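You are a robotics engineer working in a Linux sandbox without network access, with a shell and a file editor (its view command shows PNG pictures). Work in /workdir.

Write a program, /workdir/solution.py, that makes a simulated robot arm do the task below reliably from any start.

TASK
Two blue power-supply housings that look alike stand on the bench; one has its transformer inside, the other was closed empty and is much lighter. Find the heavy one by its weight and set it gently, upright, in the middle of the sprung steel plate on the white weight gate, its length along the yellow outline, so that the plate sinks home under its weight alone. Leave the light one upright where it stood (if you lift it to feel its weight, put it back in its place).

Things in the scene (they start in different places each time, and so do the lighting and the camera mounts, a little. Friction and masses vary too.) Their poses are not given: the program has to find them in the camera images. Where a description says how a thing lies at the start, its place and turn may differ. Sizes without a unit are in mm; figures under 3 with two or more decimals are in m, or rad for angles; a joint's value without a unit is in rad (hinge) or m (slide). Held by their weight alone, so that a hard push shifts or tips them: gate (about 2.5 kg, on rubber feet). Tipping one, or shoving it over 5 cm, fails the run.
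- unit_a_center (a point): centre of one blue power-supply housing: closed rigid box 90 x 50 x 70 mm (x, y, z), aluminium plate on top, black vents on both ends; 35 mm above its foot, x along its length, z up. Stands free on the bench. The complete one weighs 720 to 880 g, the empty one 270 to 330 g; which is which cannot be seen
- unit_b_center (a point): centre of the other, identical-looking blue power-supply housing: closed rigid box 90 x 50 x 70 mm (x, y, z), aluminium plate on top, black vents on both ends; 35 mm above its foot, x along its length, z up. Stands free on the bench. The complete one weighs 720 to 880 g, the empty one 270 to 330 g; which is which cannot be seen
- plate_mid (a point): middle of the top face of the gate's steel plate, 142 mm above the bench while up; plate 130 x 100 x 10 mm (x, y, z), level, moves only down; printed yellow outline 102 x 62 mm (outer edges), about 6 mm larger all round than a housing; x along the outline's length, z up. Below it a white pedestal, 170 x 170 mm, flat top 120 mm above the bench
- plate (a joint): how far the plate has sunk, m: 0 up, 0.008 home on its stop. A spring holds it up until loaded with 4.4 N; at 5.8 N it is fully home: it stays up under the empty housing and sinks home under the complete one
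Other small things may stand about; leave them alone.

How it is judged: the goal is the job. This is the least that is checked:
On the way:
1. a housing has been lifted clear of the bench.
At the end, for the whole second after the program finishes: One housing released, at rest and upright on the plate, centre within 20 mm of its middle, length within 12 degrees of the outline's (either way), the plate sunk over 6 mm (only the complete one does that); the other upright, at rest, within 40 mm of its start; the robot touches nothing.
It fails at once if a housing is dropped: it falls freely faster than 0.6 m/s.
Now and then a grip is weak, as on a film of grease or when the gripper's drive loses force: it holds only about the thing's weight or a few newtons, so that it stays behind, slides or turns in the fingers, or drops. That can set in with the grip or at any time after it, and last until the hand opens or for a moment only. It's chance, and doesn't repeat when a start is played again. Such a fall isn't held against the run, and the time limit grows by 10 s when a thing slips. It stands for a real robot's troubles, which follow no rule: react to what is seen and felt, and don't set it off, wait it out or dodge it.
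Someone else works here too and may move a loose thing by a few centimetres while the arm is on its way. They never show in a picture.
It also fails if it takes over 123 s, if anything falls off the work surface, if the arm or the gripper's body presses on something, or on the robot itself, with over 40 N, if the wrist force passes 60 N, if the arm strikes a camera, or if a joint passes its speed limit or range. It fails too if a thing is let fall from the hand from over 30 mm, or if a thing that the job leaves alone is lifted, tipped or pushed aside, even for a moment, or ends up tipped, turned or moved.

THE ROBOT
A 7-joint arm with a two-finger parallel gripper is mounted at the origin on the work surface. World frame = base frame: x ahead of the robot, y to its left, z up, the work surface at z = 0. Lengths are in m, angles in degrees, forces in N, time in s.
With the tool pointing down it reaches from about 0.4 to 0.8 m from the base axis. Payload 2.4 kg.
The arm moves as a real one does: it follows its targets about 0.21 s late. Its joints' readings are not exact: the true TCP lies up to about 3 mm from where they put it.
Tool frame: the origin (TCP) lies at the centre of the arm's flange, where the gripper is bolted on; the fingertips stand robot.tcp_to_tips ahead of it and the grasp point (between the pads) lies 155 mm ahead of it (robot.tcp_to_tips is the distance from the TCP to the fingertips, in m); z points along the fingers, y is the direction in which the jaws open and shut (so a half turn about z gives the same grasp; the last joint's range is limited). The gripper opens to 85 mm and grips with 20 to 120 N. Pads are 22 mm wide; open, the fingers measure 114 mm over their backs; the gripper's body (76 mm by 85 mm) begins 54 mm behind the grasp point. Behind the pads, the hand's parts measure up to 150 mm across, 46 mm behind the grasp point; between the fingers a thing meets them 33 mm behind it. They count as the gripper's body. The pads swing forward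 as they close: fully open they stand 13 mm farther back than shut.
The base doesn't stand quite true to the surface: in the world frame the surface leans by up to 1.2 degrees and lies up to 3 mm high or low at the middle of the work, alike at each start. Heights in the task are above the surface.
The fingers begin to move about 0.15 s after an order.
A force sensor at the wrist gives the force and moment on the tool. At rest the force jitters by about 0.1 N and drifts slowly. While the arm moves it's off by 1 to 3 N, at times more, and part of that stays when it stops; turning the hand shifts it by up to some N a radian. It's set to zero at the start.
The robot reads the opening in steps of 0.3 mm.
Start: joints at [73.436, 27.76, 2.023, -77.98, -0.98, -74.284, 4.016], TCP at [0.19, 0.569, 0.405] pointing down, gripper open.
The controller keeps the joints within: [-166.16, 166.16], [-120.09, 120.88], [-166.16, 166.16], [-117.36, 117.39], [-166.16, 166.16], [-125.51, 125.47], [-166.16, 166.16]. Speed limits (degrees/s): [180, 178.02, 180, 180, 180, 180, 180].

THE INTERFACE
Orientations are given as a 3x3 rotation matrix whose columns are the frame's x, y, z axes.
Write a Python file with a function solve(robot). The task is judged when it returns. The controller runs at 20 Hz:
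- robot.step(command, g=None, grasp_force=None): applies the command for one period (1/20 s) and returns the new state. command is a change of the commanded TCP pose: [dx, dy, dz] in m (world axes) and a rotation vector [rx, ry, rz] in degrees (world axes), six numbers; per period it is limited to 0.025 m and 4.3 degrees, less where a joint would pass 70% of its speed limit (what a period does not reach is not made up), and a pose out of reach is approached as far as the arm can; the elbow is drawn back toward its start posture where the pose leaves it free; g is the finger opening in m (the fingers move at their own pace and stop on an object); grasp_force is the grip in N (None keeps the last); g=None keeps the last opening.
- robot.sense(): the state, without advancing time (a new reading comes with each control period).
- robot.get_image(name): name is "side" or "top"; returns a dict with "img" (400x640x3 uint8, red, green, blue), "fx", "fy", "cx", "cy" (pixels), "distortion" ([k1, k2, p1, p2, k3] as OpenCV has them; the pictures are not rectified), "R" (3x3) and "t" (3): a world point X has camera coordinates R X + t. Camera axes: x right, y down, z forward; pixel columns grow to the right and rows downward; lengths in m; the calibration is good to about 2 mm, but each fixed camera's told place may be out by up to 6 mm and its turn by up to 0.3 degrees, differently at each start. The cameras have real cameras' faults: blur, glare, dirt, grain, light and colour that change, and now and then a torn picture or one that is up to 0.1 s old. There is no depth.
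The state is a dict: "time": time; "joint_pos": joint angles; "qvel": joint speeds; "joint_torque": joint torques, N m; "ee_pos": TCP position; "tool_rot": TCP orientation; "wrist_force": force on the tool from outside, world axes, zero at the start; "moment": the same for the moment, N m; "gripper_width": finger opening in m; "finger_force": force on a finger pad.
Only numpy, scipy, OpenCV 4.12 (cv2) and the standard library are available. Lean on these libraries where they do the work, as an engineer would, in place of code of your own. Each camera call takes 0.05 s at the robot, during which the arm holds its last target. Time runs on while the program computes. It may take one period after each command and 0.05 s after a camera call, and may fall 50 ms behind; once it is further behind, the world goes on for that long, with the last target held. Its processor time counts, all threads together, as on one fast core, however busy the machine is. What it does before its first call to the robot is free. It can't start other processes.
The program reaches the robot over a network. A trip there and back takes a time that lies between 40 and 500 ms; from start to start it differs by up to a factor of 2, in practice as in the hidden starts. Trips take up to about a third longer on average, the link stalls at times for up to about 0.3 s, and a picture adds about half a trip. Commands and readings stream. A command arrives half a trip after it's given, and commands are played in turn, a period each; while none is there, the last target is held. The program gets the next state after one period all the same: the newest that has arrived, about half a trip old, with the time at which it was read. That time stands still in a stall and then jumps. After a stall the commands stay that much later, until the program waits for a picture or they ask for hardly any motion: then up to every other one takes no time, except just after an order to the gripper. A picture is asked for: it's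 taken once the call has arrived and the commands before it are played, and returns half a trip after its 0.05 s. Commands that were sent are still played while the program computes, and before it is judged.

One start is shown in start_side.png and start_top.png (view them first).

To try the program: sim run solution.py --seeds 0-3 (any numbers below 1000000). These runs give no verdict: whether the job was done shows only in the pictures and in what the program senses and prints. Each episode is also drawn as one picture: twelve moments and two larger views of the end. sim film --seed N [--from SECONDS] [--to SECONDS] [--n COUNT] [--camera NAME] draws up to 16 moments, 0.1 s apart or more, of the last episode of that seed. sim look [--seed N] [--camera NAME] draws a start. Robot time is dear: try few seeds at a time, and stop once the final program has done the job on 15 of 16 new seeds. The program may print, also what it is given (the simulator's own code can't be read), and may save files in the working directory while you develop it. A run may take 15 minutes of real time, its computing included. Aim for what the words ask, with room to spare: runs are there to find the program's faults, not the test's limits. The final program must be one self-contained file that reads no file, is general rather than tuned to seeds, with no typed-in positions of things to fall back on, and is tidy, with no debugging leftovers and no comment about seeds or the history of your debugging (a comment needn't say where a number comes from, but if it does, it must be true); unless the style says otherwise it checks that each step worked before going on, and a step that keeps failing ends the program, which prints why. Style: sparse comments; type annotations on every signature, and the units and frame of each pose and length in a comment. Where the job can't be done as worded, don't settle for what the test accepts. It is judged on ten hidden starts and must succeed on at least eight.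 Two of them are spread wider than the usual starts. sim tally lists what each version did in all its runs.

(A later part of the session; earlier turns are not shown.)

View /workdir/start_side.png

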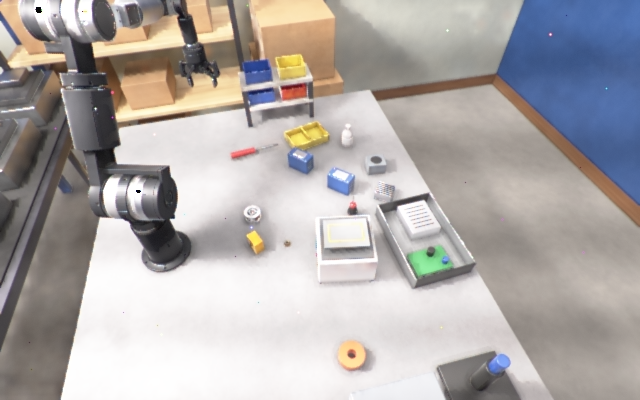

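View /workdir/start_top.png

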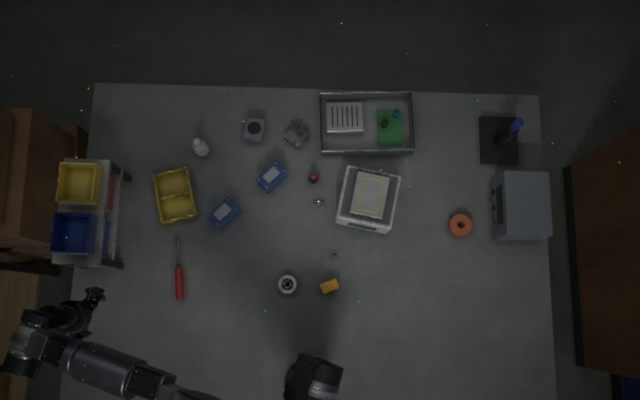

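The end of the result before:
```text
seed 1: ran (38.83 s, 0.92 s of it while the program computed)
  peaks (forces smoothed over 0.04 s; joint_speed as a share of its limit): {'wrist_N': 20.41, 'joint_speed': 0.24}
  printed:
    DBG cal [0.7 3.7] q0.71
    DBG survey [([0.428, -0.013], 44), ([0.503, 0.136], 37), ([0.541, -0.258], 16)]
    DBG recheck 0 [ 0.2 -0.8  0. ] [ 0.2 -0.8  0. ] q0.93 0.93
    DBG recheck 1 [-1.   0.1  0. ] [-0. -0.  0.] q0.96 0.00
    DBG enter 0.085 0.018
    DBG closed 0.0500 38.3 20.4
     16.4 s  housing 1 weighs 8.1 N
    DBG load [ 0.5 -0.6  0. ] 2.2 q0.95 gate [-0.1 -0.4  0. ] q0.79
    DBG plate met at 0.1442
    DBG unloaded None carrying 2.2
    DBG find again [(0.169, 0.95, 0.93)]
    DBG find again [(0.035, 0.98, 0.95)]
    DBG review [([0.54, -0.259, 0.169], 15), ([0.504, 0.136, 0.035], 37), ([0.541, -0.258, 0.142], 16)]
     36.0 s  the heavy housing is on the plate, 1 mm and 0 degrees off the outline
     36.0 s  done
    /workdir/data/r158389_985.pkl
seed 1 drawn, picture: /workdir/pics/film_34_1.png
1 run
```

```bash
cd /workdir; grep -c DBG solution.py; sim run solution.py --seeds 100-107 | tee f1.out
```

```text
0
seed 100: ran (59.18 s, 0.98 s of it while the program computed)
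  peaks (forces smoothed over 0.04 s; joint_speed as a share of its limit): {'wrist_N': 10.41, 'joint_speed': 0.25}
  printed:
     22.0 s  housing 1 weighs 3.0 N
     34.5 s  housing 2 weighs 7.9 N
     55.9 s  the heavy housing is on the plate, 5 mm and 0 degrees off the outline
     55.9 s  the light one stands 2 mm from its place
     55.9 s  done
seed 101: ran (48.21 s, 0.9 s of it while the program computed)
  peaks (forces smoothed over 0.04 s; joint_speed as a share of its limit): {'wrist_N': 19.25, 'joint_speed': 0.25}
  printed:
     18.3 s  the reading of 3.6 N is unsure; gripping again
     22.8 s  housing 2 weighs 7.5 N
     45.2 s  the heavy housing is on the plate, 2 mm and 1 degrees off the outline
     45.2 s  done
seed 102: ran (57.73 s, 0.94 s of it while the program computed)
  peaks (forces smoothed over 0.04 s; joint_speed as a share of its limit): {'wrist_N': 9.03, 'joint_speed': 0.22}; upsets: ['unit_a was moved 26 mm at 3.6 s']
  printed:
     22.2 s  housing 1 weighs 3.2 N
     33.5 s  housing 2 weighs 8.0 N
     55.0 s  the heavy housing is on the plate, 1 mm and 1 degrees off the outline
     55.0 s  the light one stands 2 mm from its place
     55.0 s  done
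seed 103: ran (66.35 s, 1.32 s of it while the program computed)
  peaks (forces smoothed over 0.04 s; joint_speed as a share of its limit): {'wrist_N': 9.06, 'joint_speed': 0.3}; upsets: ['unit_a was moved 18 mm at 4.8 s']
  printed:
     25.1 s  housing 2 weighs 2.9 N
     38.9 s  housing 1 weighs 8.2 N
     62.8 s  the heavy housing is on the plate, 3 mm and 0 degrees off the outline
     62.8 s  the light one stands 1 mm from its place
     62.8 s  done
seed 104: ran (61.85 s, 1.38 s of it while the program computed)
  peaks (forces smoothed over 0.04 s; joint_speed as a share of its limit): {'wrist_N': 12.11, 'joint_speed': 0.34}
  printed:
     22.2 s  housing 2 weighs 3.7 N
     36.3 s  housing 1 weighs 8.5 N
     58.3 s  the heavy housing is on the plate, 2 mm and 0 degrees off the outline
     58.3 s  the light one stands 2 mm from its place
     58.3 s  done
seed 105: ran (39.21 s, 0.91 s of it while the program computed)
  peaks (forces smoothed over 0.04 s; joint_speed as a share of its limit): {'wrist_N': 13.33, 'joint_speed': 0.31}; upsets: ['unit_a was moved 29 mm at 4.1 s']
  printed:
     15.9 s  housing 1 weighs 7.7 N
     36.4 s  the heavy housing is on the plate, 1 mm and 1 degrees off the outline
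     36.4 s  done
seed 106: ran (56.48 s, 1.38 s of it while the program computed)
  peaks (forces smoothed over 0.04 s; joint_speed as a share of its limit): {'wrist_N': 15.26, 'joint_speed': 0.25}
  printed:
     19.6 s  housing 2 weighs 2.9 N
     30.6 s  housing 1 weighs 8.0 N
     53.6 s  the heavy housing is on the plate, 1 mm and 0 degrees off the outline
     53.6 s  the light one stands 0 mm from its place
     53.6 s  done
seed 107: ran (37.43 s, 0.92 s of it while the program computed)
  peaks (forces smoothed over 0.04 s; joint_speed as a share of its limit): {'wrist_N': 17.48, 'joint_speed': 0.25}
  printed:
     15.1 s  housing 1 weighs 7.5 N
     34.8 s  the heavy housing is on the plate, 1 mm and 0 degrees off the outline
     34.8 s  done
seed 100 drawn, picture: /workdir/pics/film_42_100.png
seed 101 drawn, picture: /workdir/pics/film_42_101.png
seed 102 drawn, picture: /workdir/pics/film_42_102.png
seed 103 drawn, picture: /workdir/pics/film_42_103.png
seed 104 drawn, picture: /workdir/pics/film_42_104.png
seed 105 drawn, picture: /workdir/pics/film_42_105.png
seed 106 drawn, picture: /workdir/pics/film_42_106.png
seed 107 drawn, picture: /workdir/pics/film_42_107.png
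8 run
```

```bash
cd /workdir; sim run solution.py --seeds 108-115 | tee f2.out
```

View /workdir/pics/film_42_100.png

```text
seed 108: ran (44.4 s, 0.89 s of it while the program computed)
  peaks (forces smoothed over 0.04 s; joint_speed as a share of its limit): {'wrist_N': 9.48, 'joint_speed': 0.27}; upsets: ['unit_a was moved 27 mm at 4.2 s']
  printed:
     19.3 s  housing 2 weighs 8.6 N
     41.1 s  the heavy housing is on the plate, 3 mm and 1 degrees off the outline
     41.1 s  done
seed 109: ran (60.7 s, 1.13 s of it while the program computed)
  peaks (forces smoothed over 0.04 s; joint_speed as a share of its limit): {'wrist_N': 8.55, 'joint_speed': 0.34}
  printed:
     22.4 s  housing 2 weighs 3.6 N
     35.8 s  housing 1 weighs 7.8 N
     57.4 s  the heavy housing is on the plate, 5 mm and 0 degrees off the outline
     57.4 s  the light one stands 1 mm from its place
     57.4 s  done
seed 110: ran (60.51 s, 0.97 s of it while the program computed)
  peaks (forces smoothed over 0.04 s; joint_speed as a share of its limit): {'wrist_N': 8.58, 'joint_speed': 0.28}
  printed:
     22.6 s  housing 1 weighs 3.6 N
     35.6 s  housing 2 weighs 7.6 N
     57.4 s  the heavy housing is on the plate, 1 mm and 2 degrees off the outline
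     57.4 s  the light one stands 5 mm from its place
     57.4 s  done
seed 111: ran (61.31 s, 1.1 s of it while the program computed)
  peaks (forces smoothed over 0.04 s; joint_speed as a share of its limit): {'wrist_N': 9.52, 'joint_speed': 0.22}
  printed:
     22.4 s  housing 2 weighs 3.4 N
     36.1 s  housing 1 weighs 8.7 N
     58.1 s  the heavy housing is on the plate, 3 mm and 0 degrees off the outline
     58.1 s  the light one stands 4 mm from its place
     58.1 s  done
seed 112: ran (53.8 s, 0.97 s of it while the program computed)
  peaks (forces smoothed over 0.04 s; joint_speed as a share of its limit): {'wrist_N': 10.63, 'joint_speed': 0.31}
  printed:
     20.1 s  housing 1 weighs 2.9 N
     31.2 s  housing 2 weighs 8.0 N
     51.2 s  the heavy housing is on the plate, 2 mm and 1 degrees off the outline
     51.2 s  the light one stands 2 mm from its place
     51.2 s  done
seed 113: ran (43.38 s, 0.94 s of it while the program computed)
  peaks (forces smoothed over 0.04 s; joint_speed as a share of its limit): {'wrist_N': 9.2, 'joint_speed': 0.3}
  printed:
     18.0 s  housing 2 weighs 8.6 N
     40.1 s  the heavy housing is on the plate, 1 mm and 0 degrees off the outline
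     40.1 s  done
seed 114: ran (64.57 s, 1.26 s of it while the program computed)
  peaks (forces smoothed over 0.04 s; joint_speed as a share of its limit): {'wrist_N': 9.67, 'joint_speed': 0.32}
  printed:
     23.9 s  housing 2 weighs 3.1 N
     37.3 s  housing 1 weighs 8.8 N
     61.0 s  the heavy housing is on the plate, 4 mm and 2 degrees off the outline
     61.0 s  the light one stands 1 mm from its place
     61.0 s  done
seed 115: ran (42.63 s, 0.92 s of it while the program computed)
  peaks (forces smoothed over 0.04 s; joint_speed as a share of its limit): {'wrist_N': 16.47, 'joint_speed': 0.32}
  printed:
     17.6 s  housing 2 weighs 7.7 N
     39.3 s  the heavy housing is on the plate, 1 mm and 1 degrees off the outline
     39.3 s  done
seed 108 drawn, picture: /workdir/pics/film_50_108.png
seed 109 drawn, picture: /workdir/pics/film_50_109.png
seed 110 drawn, picture: /workdir/pics/film_50_110.png
seed 111 drawn, picture: /workdir/pics/film_50_111.png
seed 112 drawn, picture: /workdir/pics/film_50_112.png
seed 113 drawn, picture: /workdir/pics/film_50_113.png
seed 114 drawn, picture: /workdir/pics/film_50_114.png
seed 115 drawn, picture: /workdir/pics/film_50_115.png
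8 run
```

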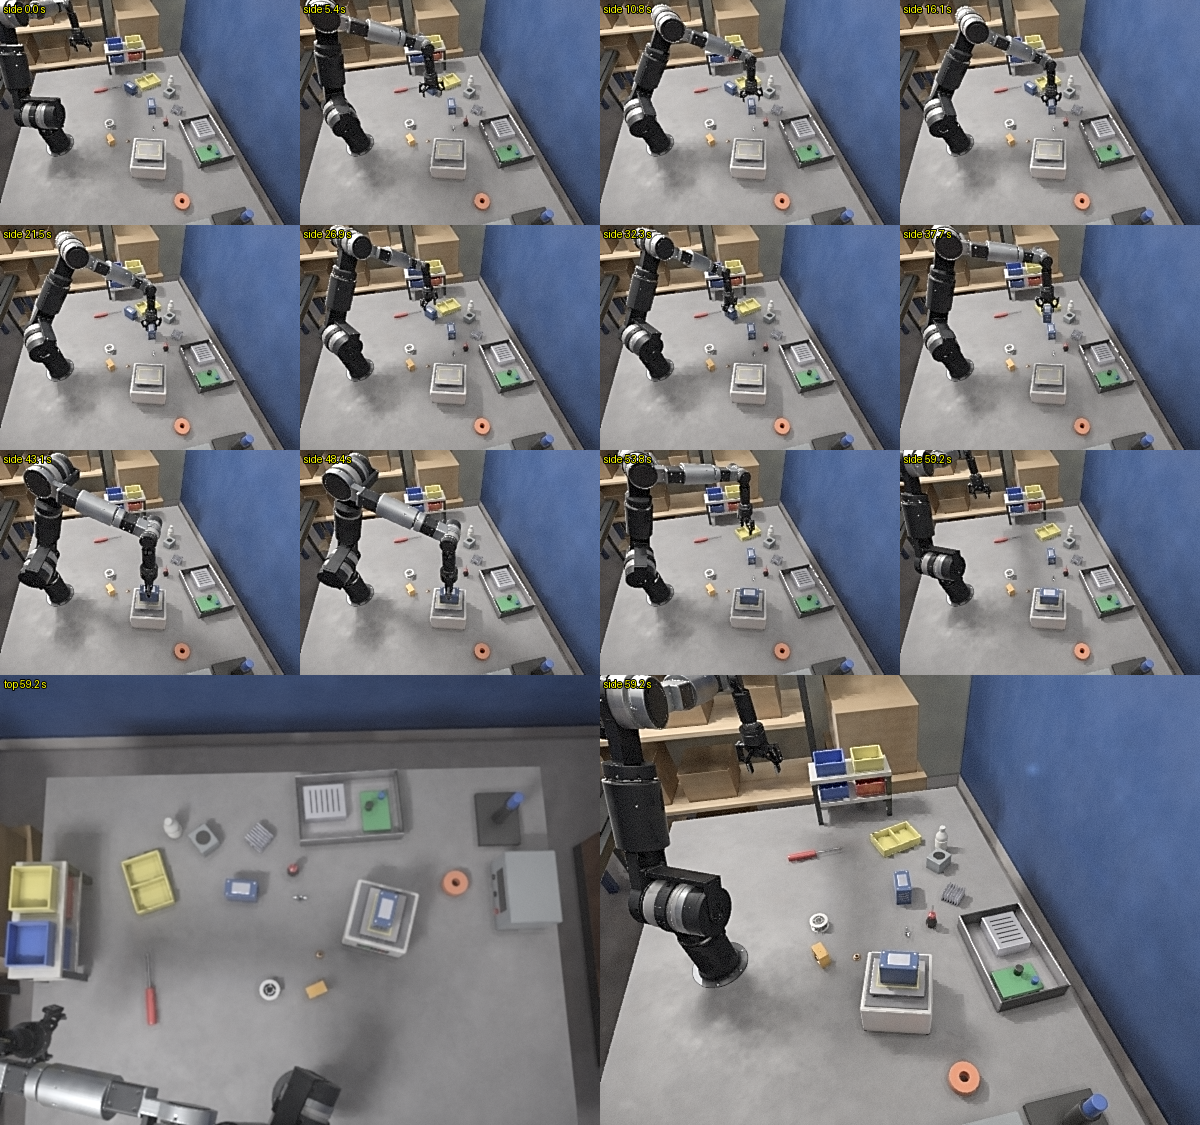

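```bash
cd /workdir; python3 -c "
import cv2,numpy as np
T=[]
for s in range(100,116):
    a=cv2.imread(f'pics/film_{42 if s<108 else 50}_{s}.png')[800:1080,790:1060]
    a=cv2.resize(a,None,fx=1.6,fy=1.6,interpolation=cv2.INTER_CUBIC); cv2.putText(a,str(s),(5,22),0,.7,(0,0,255),2); T.append(a)
cv2.imwrite('m.png',np.vstack([np.hstack(T[i:i+4]) for i in range(0,16,4)]))"; sim tally; sed -n '/^class Job/,$p' solution.py
```

View /workdir/m.png

```text
version 1, cap.py: 12 runs, on seeds 0-11; peak wrist force 0 N, highest fall 0 mm, largest shift of a thing to be left alone 0 mm
version 2, probe.py: 1 runs, on seeds 1; peak wrist force 40 N, highest fall 0 mm, largest shift of a thing to be left alone 0 mm
version 3, dev.py: 4 runs, on seeds 0-3; peak wrist force 19 N, highest fall 0 mm, largest shift of a thing to be left alone 0 mm
version 4, dev.py: 8 runs, on seeds 4-11; peak wrist force 19 N, highest fall 0 mm, largest shift of a thing to be left alone 0 mm
version 5, dev.py: 4 runs, on seeds 12-15; peak wrist force 13 N, highest fall 0 mm, largest shift of a thing to be left alone 0 mm
version 6, injA.py: 1 runs, on seeds 0; peak wrist force 9 N, highest fall 0 mm, largest shift of a thing to be left alone 0 mm
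version 7, injB.py: 1 runs, on seeds 4; peak wrist force 18 N, highest fall 0 mm, largest shift of a thing to be left alone 0 mm
version 8, injC.py: 1 runs, on seeds 10; peak wrist force 16 N, highest fall 0 mm, largest shift of a thing to be left alone 0 mm
version 9, injD.py: 1 runs, on seeds 7; peak wrist force 16 N, highest fall 0 mm, largest shift of a thing to be left alone 0 mm
version 10, injE.py: 1 runs, on seeds 1; peak wrist force 20 N, highest fall 0 mm, largest shift of a thing to be left alone 0 mm
version 11, solution.py as it stands: 16 runs, on seeds 100-115; peak wrist force 19 N, highest fall 0 mm, largest shift of a thing to be left alone 0 mm
class Job:
    def __init__(self, robot: Any) -> None:
        self.arm = Arm(robot)
        self.scene = Scene(robot, self.arm)
        self.lookout = self.arm.target.at_height(TRAVEL_Z)  # hand pose that hides nothing from the cameras
        self.index = 0  # the housing being worked on
        self.grasp: Optional[Grasp] = None  # how the housing in the hand was taken
        self.tare = 0.0  # N, upward force read with the hand empty
        self.slipped = False  # the present grip has been weak
        self.plate_stuck = False  # the plate did not give way under the housing last set on it
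        self.reviewed = False  # both cameras have had a second, clear look
        self.homes: dict[int, Pose] = {}  # centres of housings that were put back, bench frame

    @property
    def housing(self) -> Pose:
        return self.scene.housings[self.index]

    def say(self, text: str) -> None:
        print(f"{self.arm.state['time']:5.1f} s  {text}")

    def retry(self, step: Callable[[], Any]) -> Any:
        for _ in range(3):
            try:
                return step()
            except Setback as setback:
                self.say(f"{setback}; looking again")
                self.arm.wait(20)
        return step()

    def plan_grasp(self, index: int) -> Grasp:
        """The grasp nearest the middle and widest open that leaves the hand room."""
        housing, other = self.scene.housings[index], self.scene.housings[1 - index]
        neighbour, pedestal = other.apply(rectangle(HOUSING)), self.scene.gate.apply(rectangle(PEDESTAL))
        options = []
        for along in np.linspace(-0.024, 0.024, 9):
            hand = Pose(housing.apply(np.array([along, 0, GRASP_Z - HOUSING[2] / 2])), housing.rot)
            to_gate = np.inf if on_plate(housing) else min(
                outline_gap(hand.apply(rectangle(size)), pedestal) for size in ((0.040, 0.150), (0.076, 0.085)))
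            for opening in np.linspace(OPEN, 0.061, 9):
                to_other = outline_gap(hand.apply(rectangle((0.024, opening + 0.029))), neighbour)
                room = min(to_gate, to_other, (opening - HOUSING[1]) / 2)
                merit = room + 2 * min(room, 0.006) - 0.5 * abs(along) + 0.01 * opening
                options.append((merit, hand, float(opening), room))
        _, hand, opening, room = max(options, key=lambda option: option[0])
        radius, azimuth = cylindrical(hand)[:2]
        lean = turn("y", float(np.clip((NEAREST - radius) / 0.33, 0, 0.08)))
        hand = Pose(hand.pos, turn("z", azimuth) @ lean @ turn("z", -azimuth) @ hand.rot)
        return Grasp(self.arm.facing(hand), opening, room)

    def reach(self) -> Grasp:
        """Bring the open fingers down on both sides of the housing."""
        arm, scene, grasp = self.arm, self.scene, self.plan_grasp(self.index)
        arm.glide(grasp.hand.at_height(max(arm.target.pos[2] - 0.06, grasp.hand.pos[2] + 0.11)), 0.45)
        for _ in range(4):
            if grasp.room < 0.002:
                raise Setback("there is no room for the fingers beside the housing")
            arm.open(grasp.opening)
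            level = grasp.hand.moved(dz=HOUSING[2] - GRASP_Z + tip_depth(grasp.opening))  # tips at the top's height
            arm.move(level.moved(dz=0.014), 0.25)
            if not (scene.recheck(self.index) or scene.recheck(self.index) or self.reviewed):
                raise Setback("the housing is not seen where it was")
            before, grasp = grasp, self.plan_grasp(self.index)
            same = grasp.hand.gap(before.hand) < 0.001 and abs(wrap(grasp.hand.yaw - before.hand.yaw)) < 0.01
            if same and grasp.opening == before.opening and grasp.room >= 0.002:
                break
        else:
            raise Setback("the housing's place stays uncertain")
        limit = arm.force() + 3.0
        arm.glide(level.moved(dz=0.003), 0.03)
        if arm.lower(level.pos[2] - 0.0025, limit) is not None:
            arm.step(arm.target.moved(dz=0.008))
            raise Setback("a finger met something on the way down")
        return grasp

    def watch_grip(self) -> None:
        if self.arm.width < (SHUT + HOUSING[1]) / 2:
            self.grasp = None
            self.scene.housings[self.index] = Pose(self.arm.pose.at_height(HOUSING[2] / 2).pos, np.eye(3))
            raise Setback("the housing has left the hand")
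        if self.arm.state["finger_force"] < WEAK_GRIP and not self.slipped:
            self.say("the grip is weak")
            self.slipped = True

    def watch_carry(self) -> None:
        was_firm = not self.slipped
        self.watch_grip()
        if was_firm and self.slipped:
            self.arm.order = (SHUT, HARD_GRIP)

    def set_down(self) -> float:
        """Lower the housing to where it was taken and let go; returns how early (m) it touched."""
        arm, grasp = self.arm, self.grasp
        touched = arm.lower(grasp.hand.pos[2], arm.force() + 1.5, self.watch_grip)
        if touched is not None:
            arm.ease_off()
        arm.open(grasp.opening)
        self.grasp = None
        return 0.0 if touched is None else touched - grasp.hand.pos[2]

    def weigh(self) -> float:
        """Weight of the housing, N. A heavy one stays in the hand, a light one is put back."""
        arm, grasp = self.arm, self.reach()
        lifted = grasp.hand.moved(dz=LIFT + TRAVEL * on_plate(self.housing))
        for enough in (FULL_WEIGHT, FULL_WEIGHT, HEAVY, HEAVY):
            arm.move(grasp.hand, 0.06)
            arm.wait(4)
            self.tare = arm.force()
            arm.close()
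            if abs(arm.width - HOUSING[1]) > 0.004:
                arm.open(grasp.opening)
                raise Setback("the fingers did not close on the housing's sides")
            self.grasp, self.slipped, self.plate_stuck = grasp, False, False
            arm.move(lifted, 0.03, self.watch_grip)
            arm.wait(6, self.watch_grip)
            weight, firm = self.tare - arm.force(6), not self.slipped
            if firm and weight > enough:
                return weight
            # A heavy housing that stays behind in a weak grip reads like the light one, but it touches early.
            early = self.set_down()
            if firm and LIGHT < weight < HEAVY and (early < LIFT / 2 or self.slipped):
                return weight
            self.say(f"the reading of {weight:.1f} N is unsure; gripping again")
        raise Setback("the housing keeps slipping")

    def hover_pose(self, load: Pose) -> Pose:
        """The hand pose that holds the load (centre, bench frame) upright over the outline."""
        hand = self.arm.target
        goal = self.arm.facing(self.scene.gate.moved(dz=HOVER + HOUSING[2] / 2))
        level = goal.rot @ load.rot.T
        return Pose(goal.pos + level @ (hand.pos - load.pos), level @ hand.rot)

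    def carry(self) -> None:
        """Bring the housing over the plate and centre it by sight."""
        arm, hand = self.arm, self.grasp.hand
        pitch = np.arctan2(hand.rot[2, 0], hand.rot[2, 2])
        held = Pose(hand.rot.T @ (self.housing.pos - hand.pos), turn("y", pitch))  # its centre, hand frame
        arm.glide(arm.target.at_height(PLATE_Z + HOVER + GRASP_Z), 0.25, self.watch_carry)
        arm.move(self.hover_pose(arm.target.holding(held)), 0.3, self.watch_carry)
        for _ in range(3):
            hand = arm.target
            load = self.scene.sight_load(hand.holding(held))
            held = Pose(hand.rot.T @ (load.pos - hand.pos), hand.rot.T @ load.rot)
            goal = self.hover_pose(load)
            arm.move(goal, 0.08, self.watch_carry)
            if goal.gap(hand) < 0.010 and load.rot[2, 2] > 0.99:
                return

    def place(self, weight: float) -> None:
        """Lower the housing with the sinking plate and let go just short of its stop, so as never to press."""
        arm = self.arm
        hanging = arm.force()
        landed = self.slipped and self.tare - hanging < weight - 4.0
        if not landed:
            touched = arm.lower(arm.target.pos[2] - HOVER - 0.006, hanging + 2.2, self.watch_carry)
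            if touched is None:
                raise Setback("the plate was not met")
            unloaded = arm.lower(touched - TRAVEL + 0.001, self.tare - 0.5, self.watch_carry)
            if unloaded is not None:
                arm.ease_off()
                self.plate_stuck = not self.slipped and touched - unloaded < TRAVEL / 2
        arm.open(OPEN)
        self.grasp = None
        self.scene.housings[self.index] = self.scene.gate.moved(dz=HOUSING[2] / 2 - TRAVEL)

    def attempt(self) -> None:
        """Weigh in turn until the heavy housing is in the hand, then set it on the plate."""
        for _ in range(3):
            weight = self.weigh()
            self.say(f"housing {self.index + 1} weighs {weight:.1f} N")
            if weight > HEAVY:
                self.carry()
                return self.place(weight)
            self.homes[self.index] = self.housing
            self.arm.glide(self.arm.target.moved(dz=0.08), 0.2)
            self.index = 1 - self.index
        raise Setback("neither housing is heavy enough")

    def withdraw(self) -> None:
        """Go to the lookout with an empty hand; a housing still held goes back to where it was taken."""
        arm = self.arm
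        if self.grasp:
            arm.glide(arm.target.at_height(TRAVEL_Z), 0.2)
            arm.glide(self.grasp.hand.at_height(TRAVEL_Z), 0.3)
            arm.move(self.grasp.hand.moved(dz=0.03), 0.2)
            self.set_down()
        arm.glide(arm.target.at_height(max(TRAVEL_Z, arm.target.pos[2])), 0.25)
        arm.order = (OPEN, GRIP)
        arm.move(self.lookout, 0.5)

    def is_done(self) -> bool:
        """Judge the scene as last seen; raises if it is not right and cannot be put right."""
        gate, light = self.scene.gate, self.scene.housings[1 - self.index]
        if not (upright(self.housing) and upright(light)):
            raise Setback("a housing has tipped over")
        if not on_plate(self.housing):
            return False
        off, askew = self.housing.gap(gate), abs(wrap(self.housing.yaw - gate.yaw))
        self.say(f"the heavy housing is on the plate, {off * 1000:.0f} mm and "
                 f"{np.degrees(askew):.0f} degrees off the outline")
        if 1 - self.index in self.homes:
            self.say(f"the light one stands {light.gap(self.homes[1 - self.index]) * 1000:.0f} mm from its place")
        if self.plate_stuck:
            self.say("the plate was not felt to sink")
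        elif off < CENTRED and askew < SQUARE:
            return True
        if self.arm.state["time"] > LAST_TOUCH_UP and off < 2.5 * CENTRED and askew < 2 * SQUARE:
            raise Setback("no time is left to set it down again")
        return False

    def run(self) -> None:
        scene = self.scene
        scene.calibrate(self.retry(scene.survey))
        # First the housing that is easier to grip, or else the one nearer the gate.
        self.index = max((0, 1), key=lambda i: (round(self.plan_grasp(i).room, 3), -scene.housings[i].gap(scene.gate)))
        for _ in range(4):
            try:
                self.attempt()
            except Setback as setback:
                self.say(str(setback))
            self.withdraw()
            self.retry(lambda: scene.review(self.index))
            self.reviewed = True
            if self.is_done():
                return self.say("done")
        raise Setback("the heavy housing could not be set in the outline")


def solve(robot: Any) -> None:
    job = Job(robot)
    try:
        job.run()
    except Setback as setback:
        job.say(f"stopped: {setback}")
```

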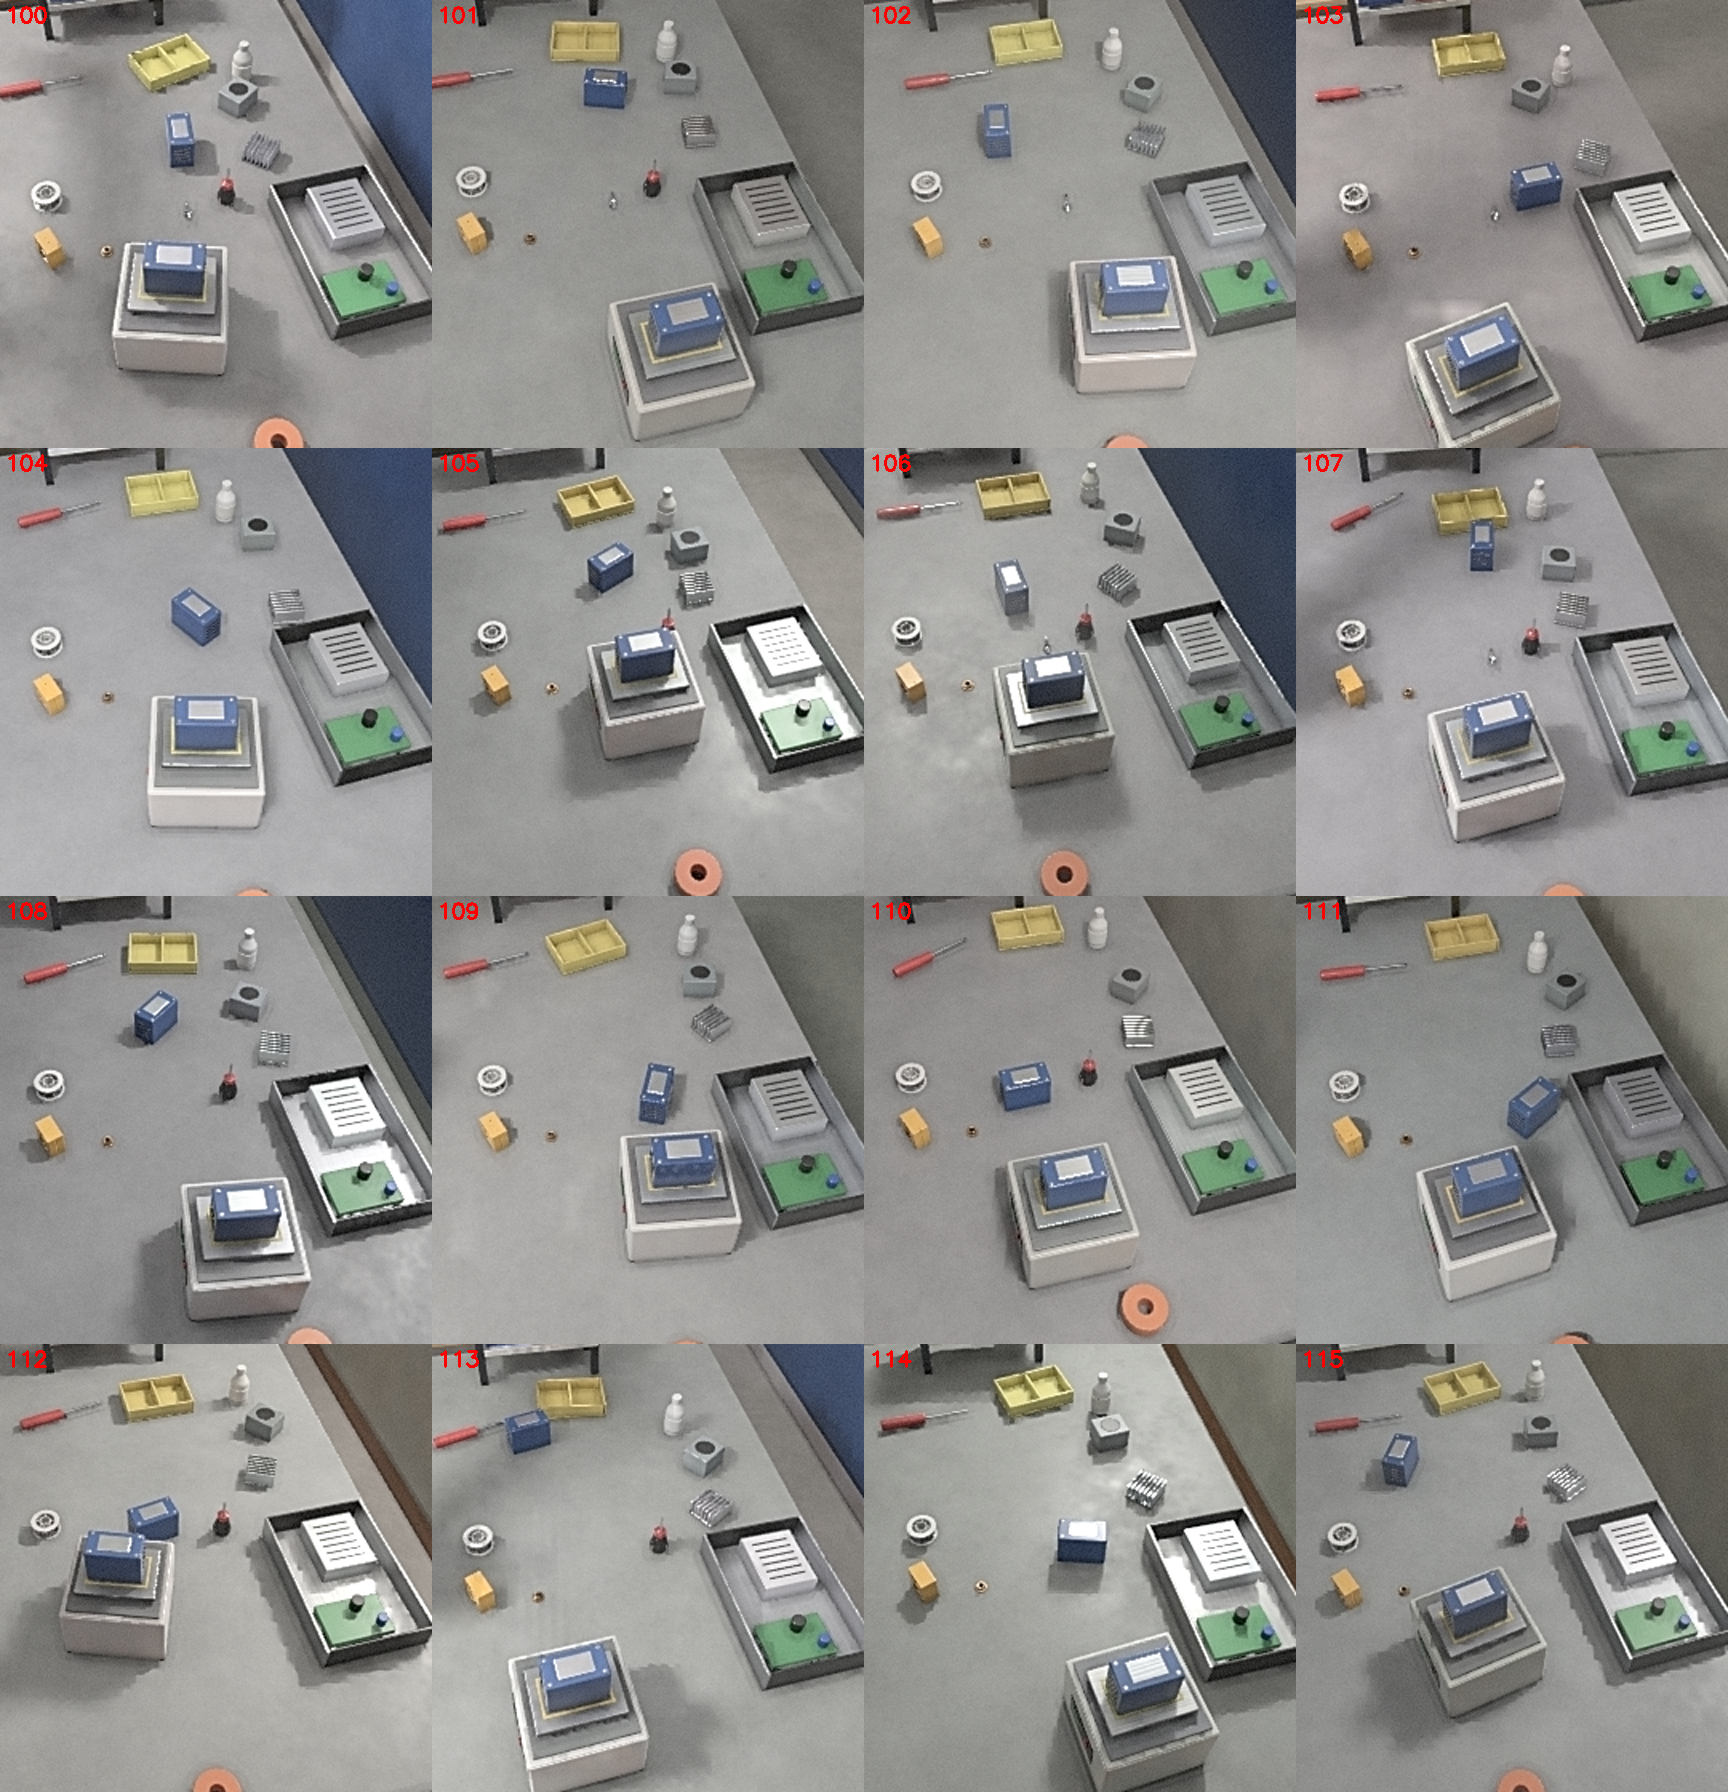

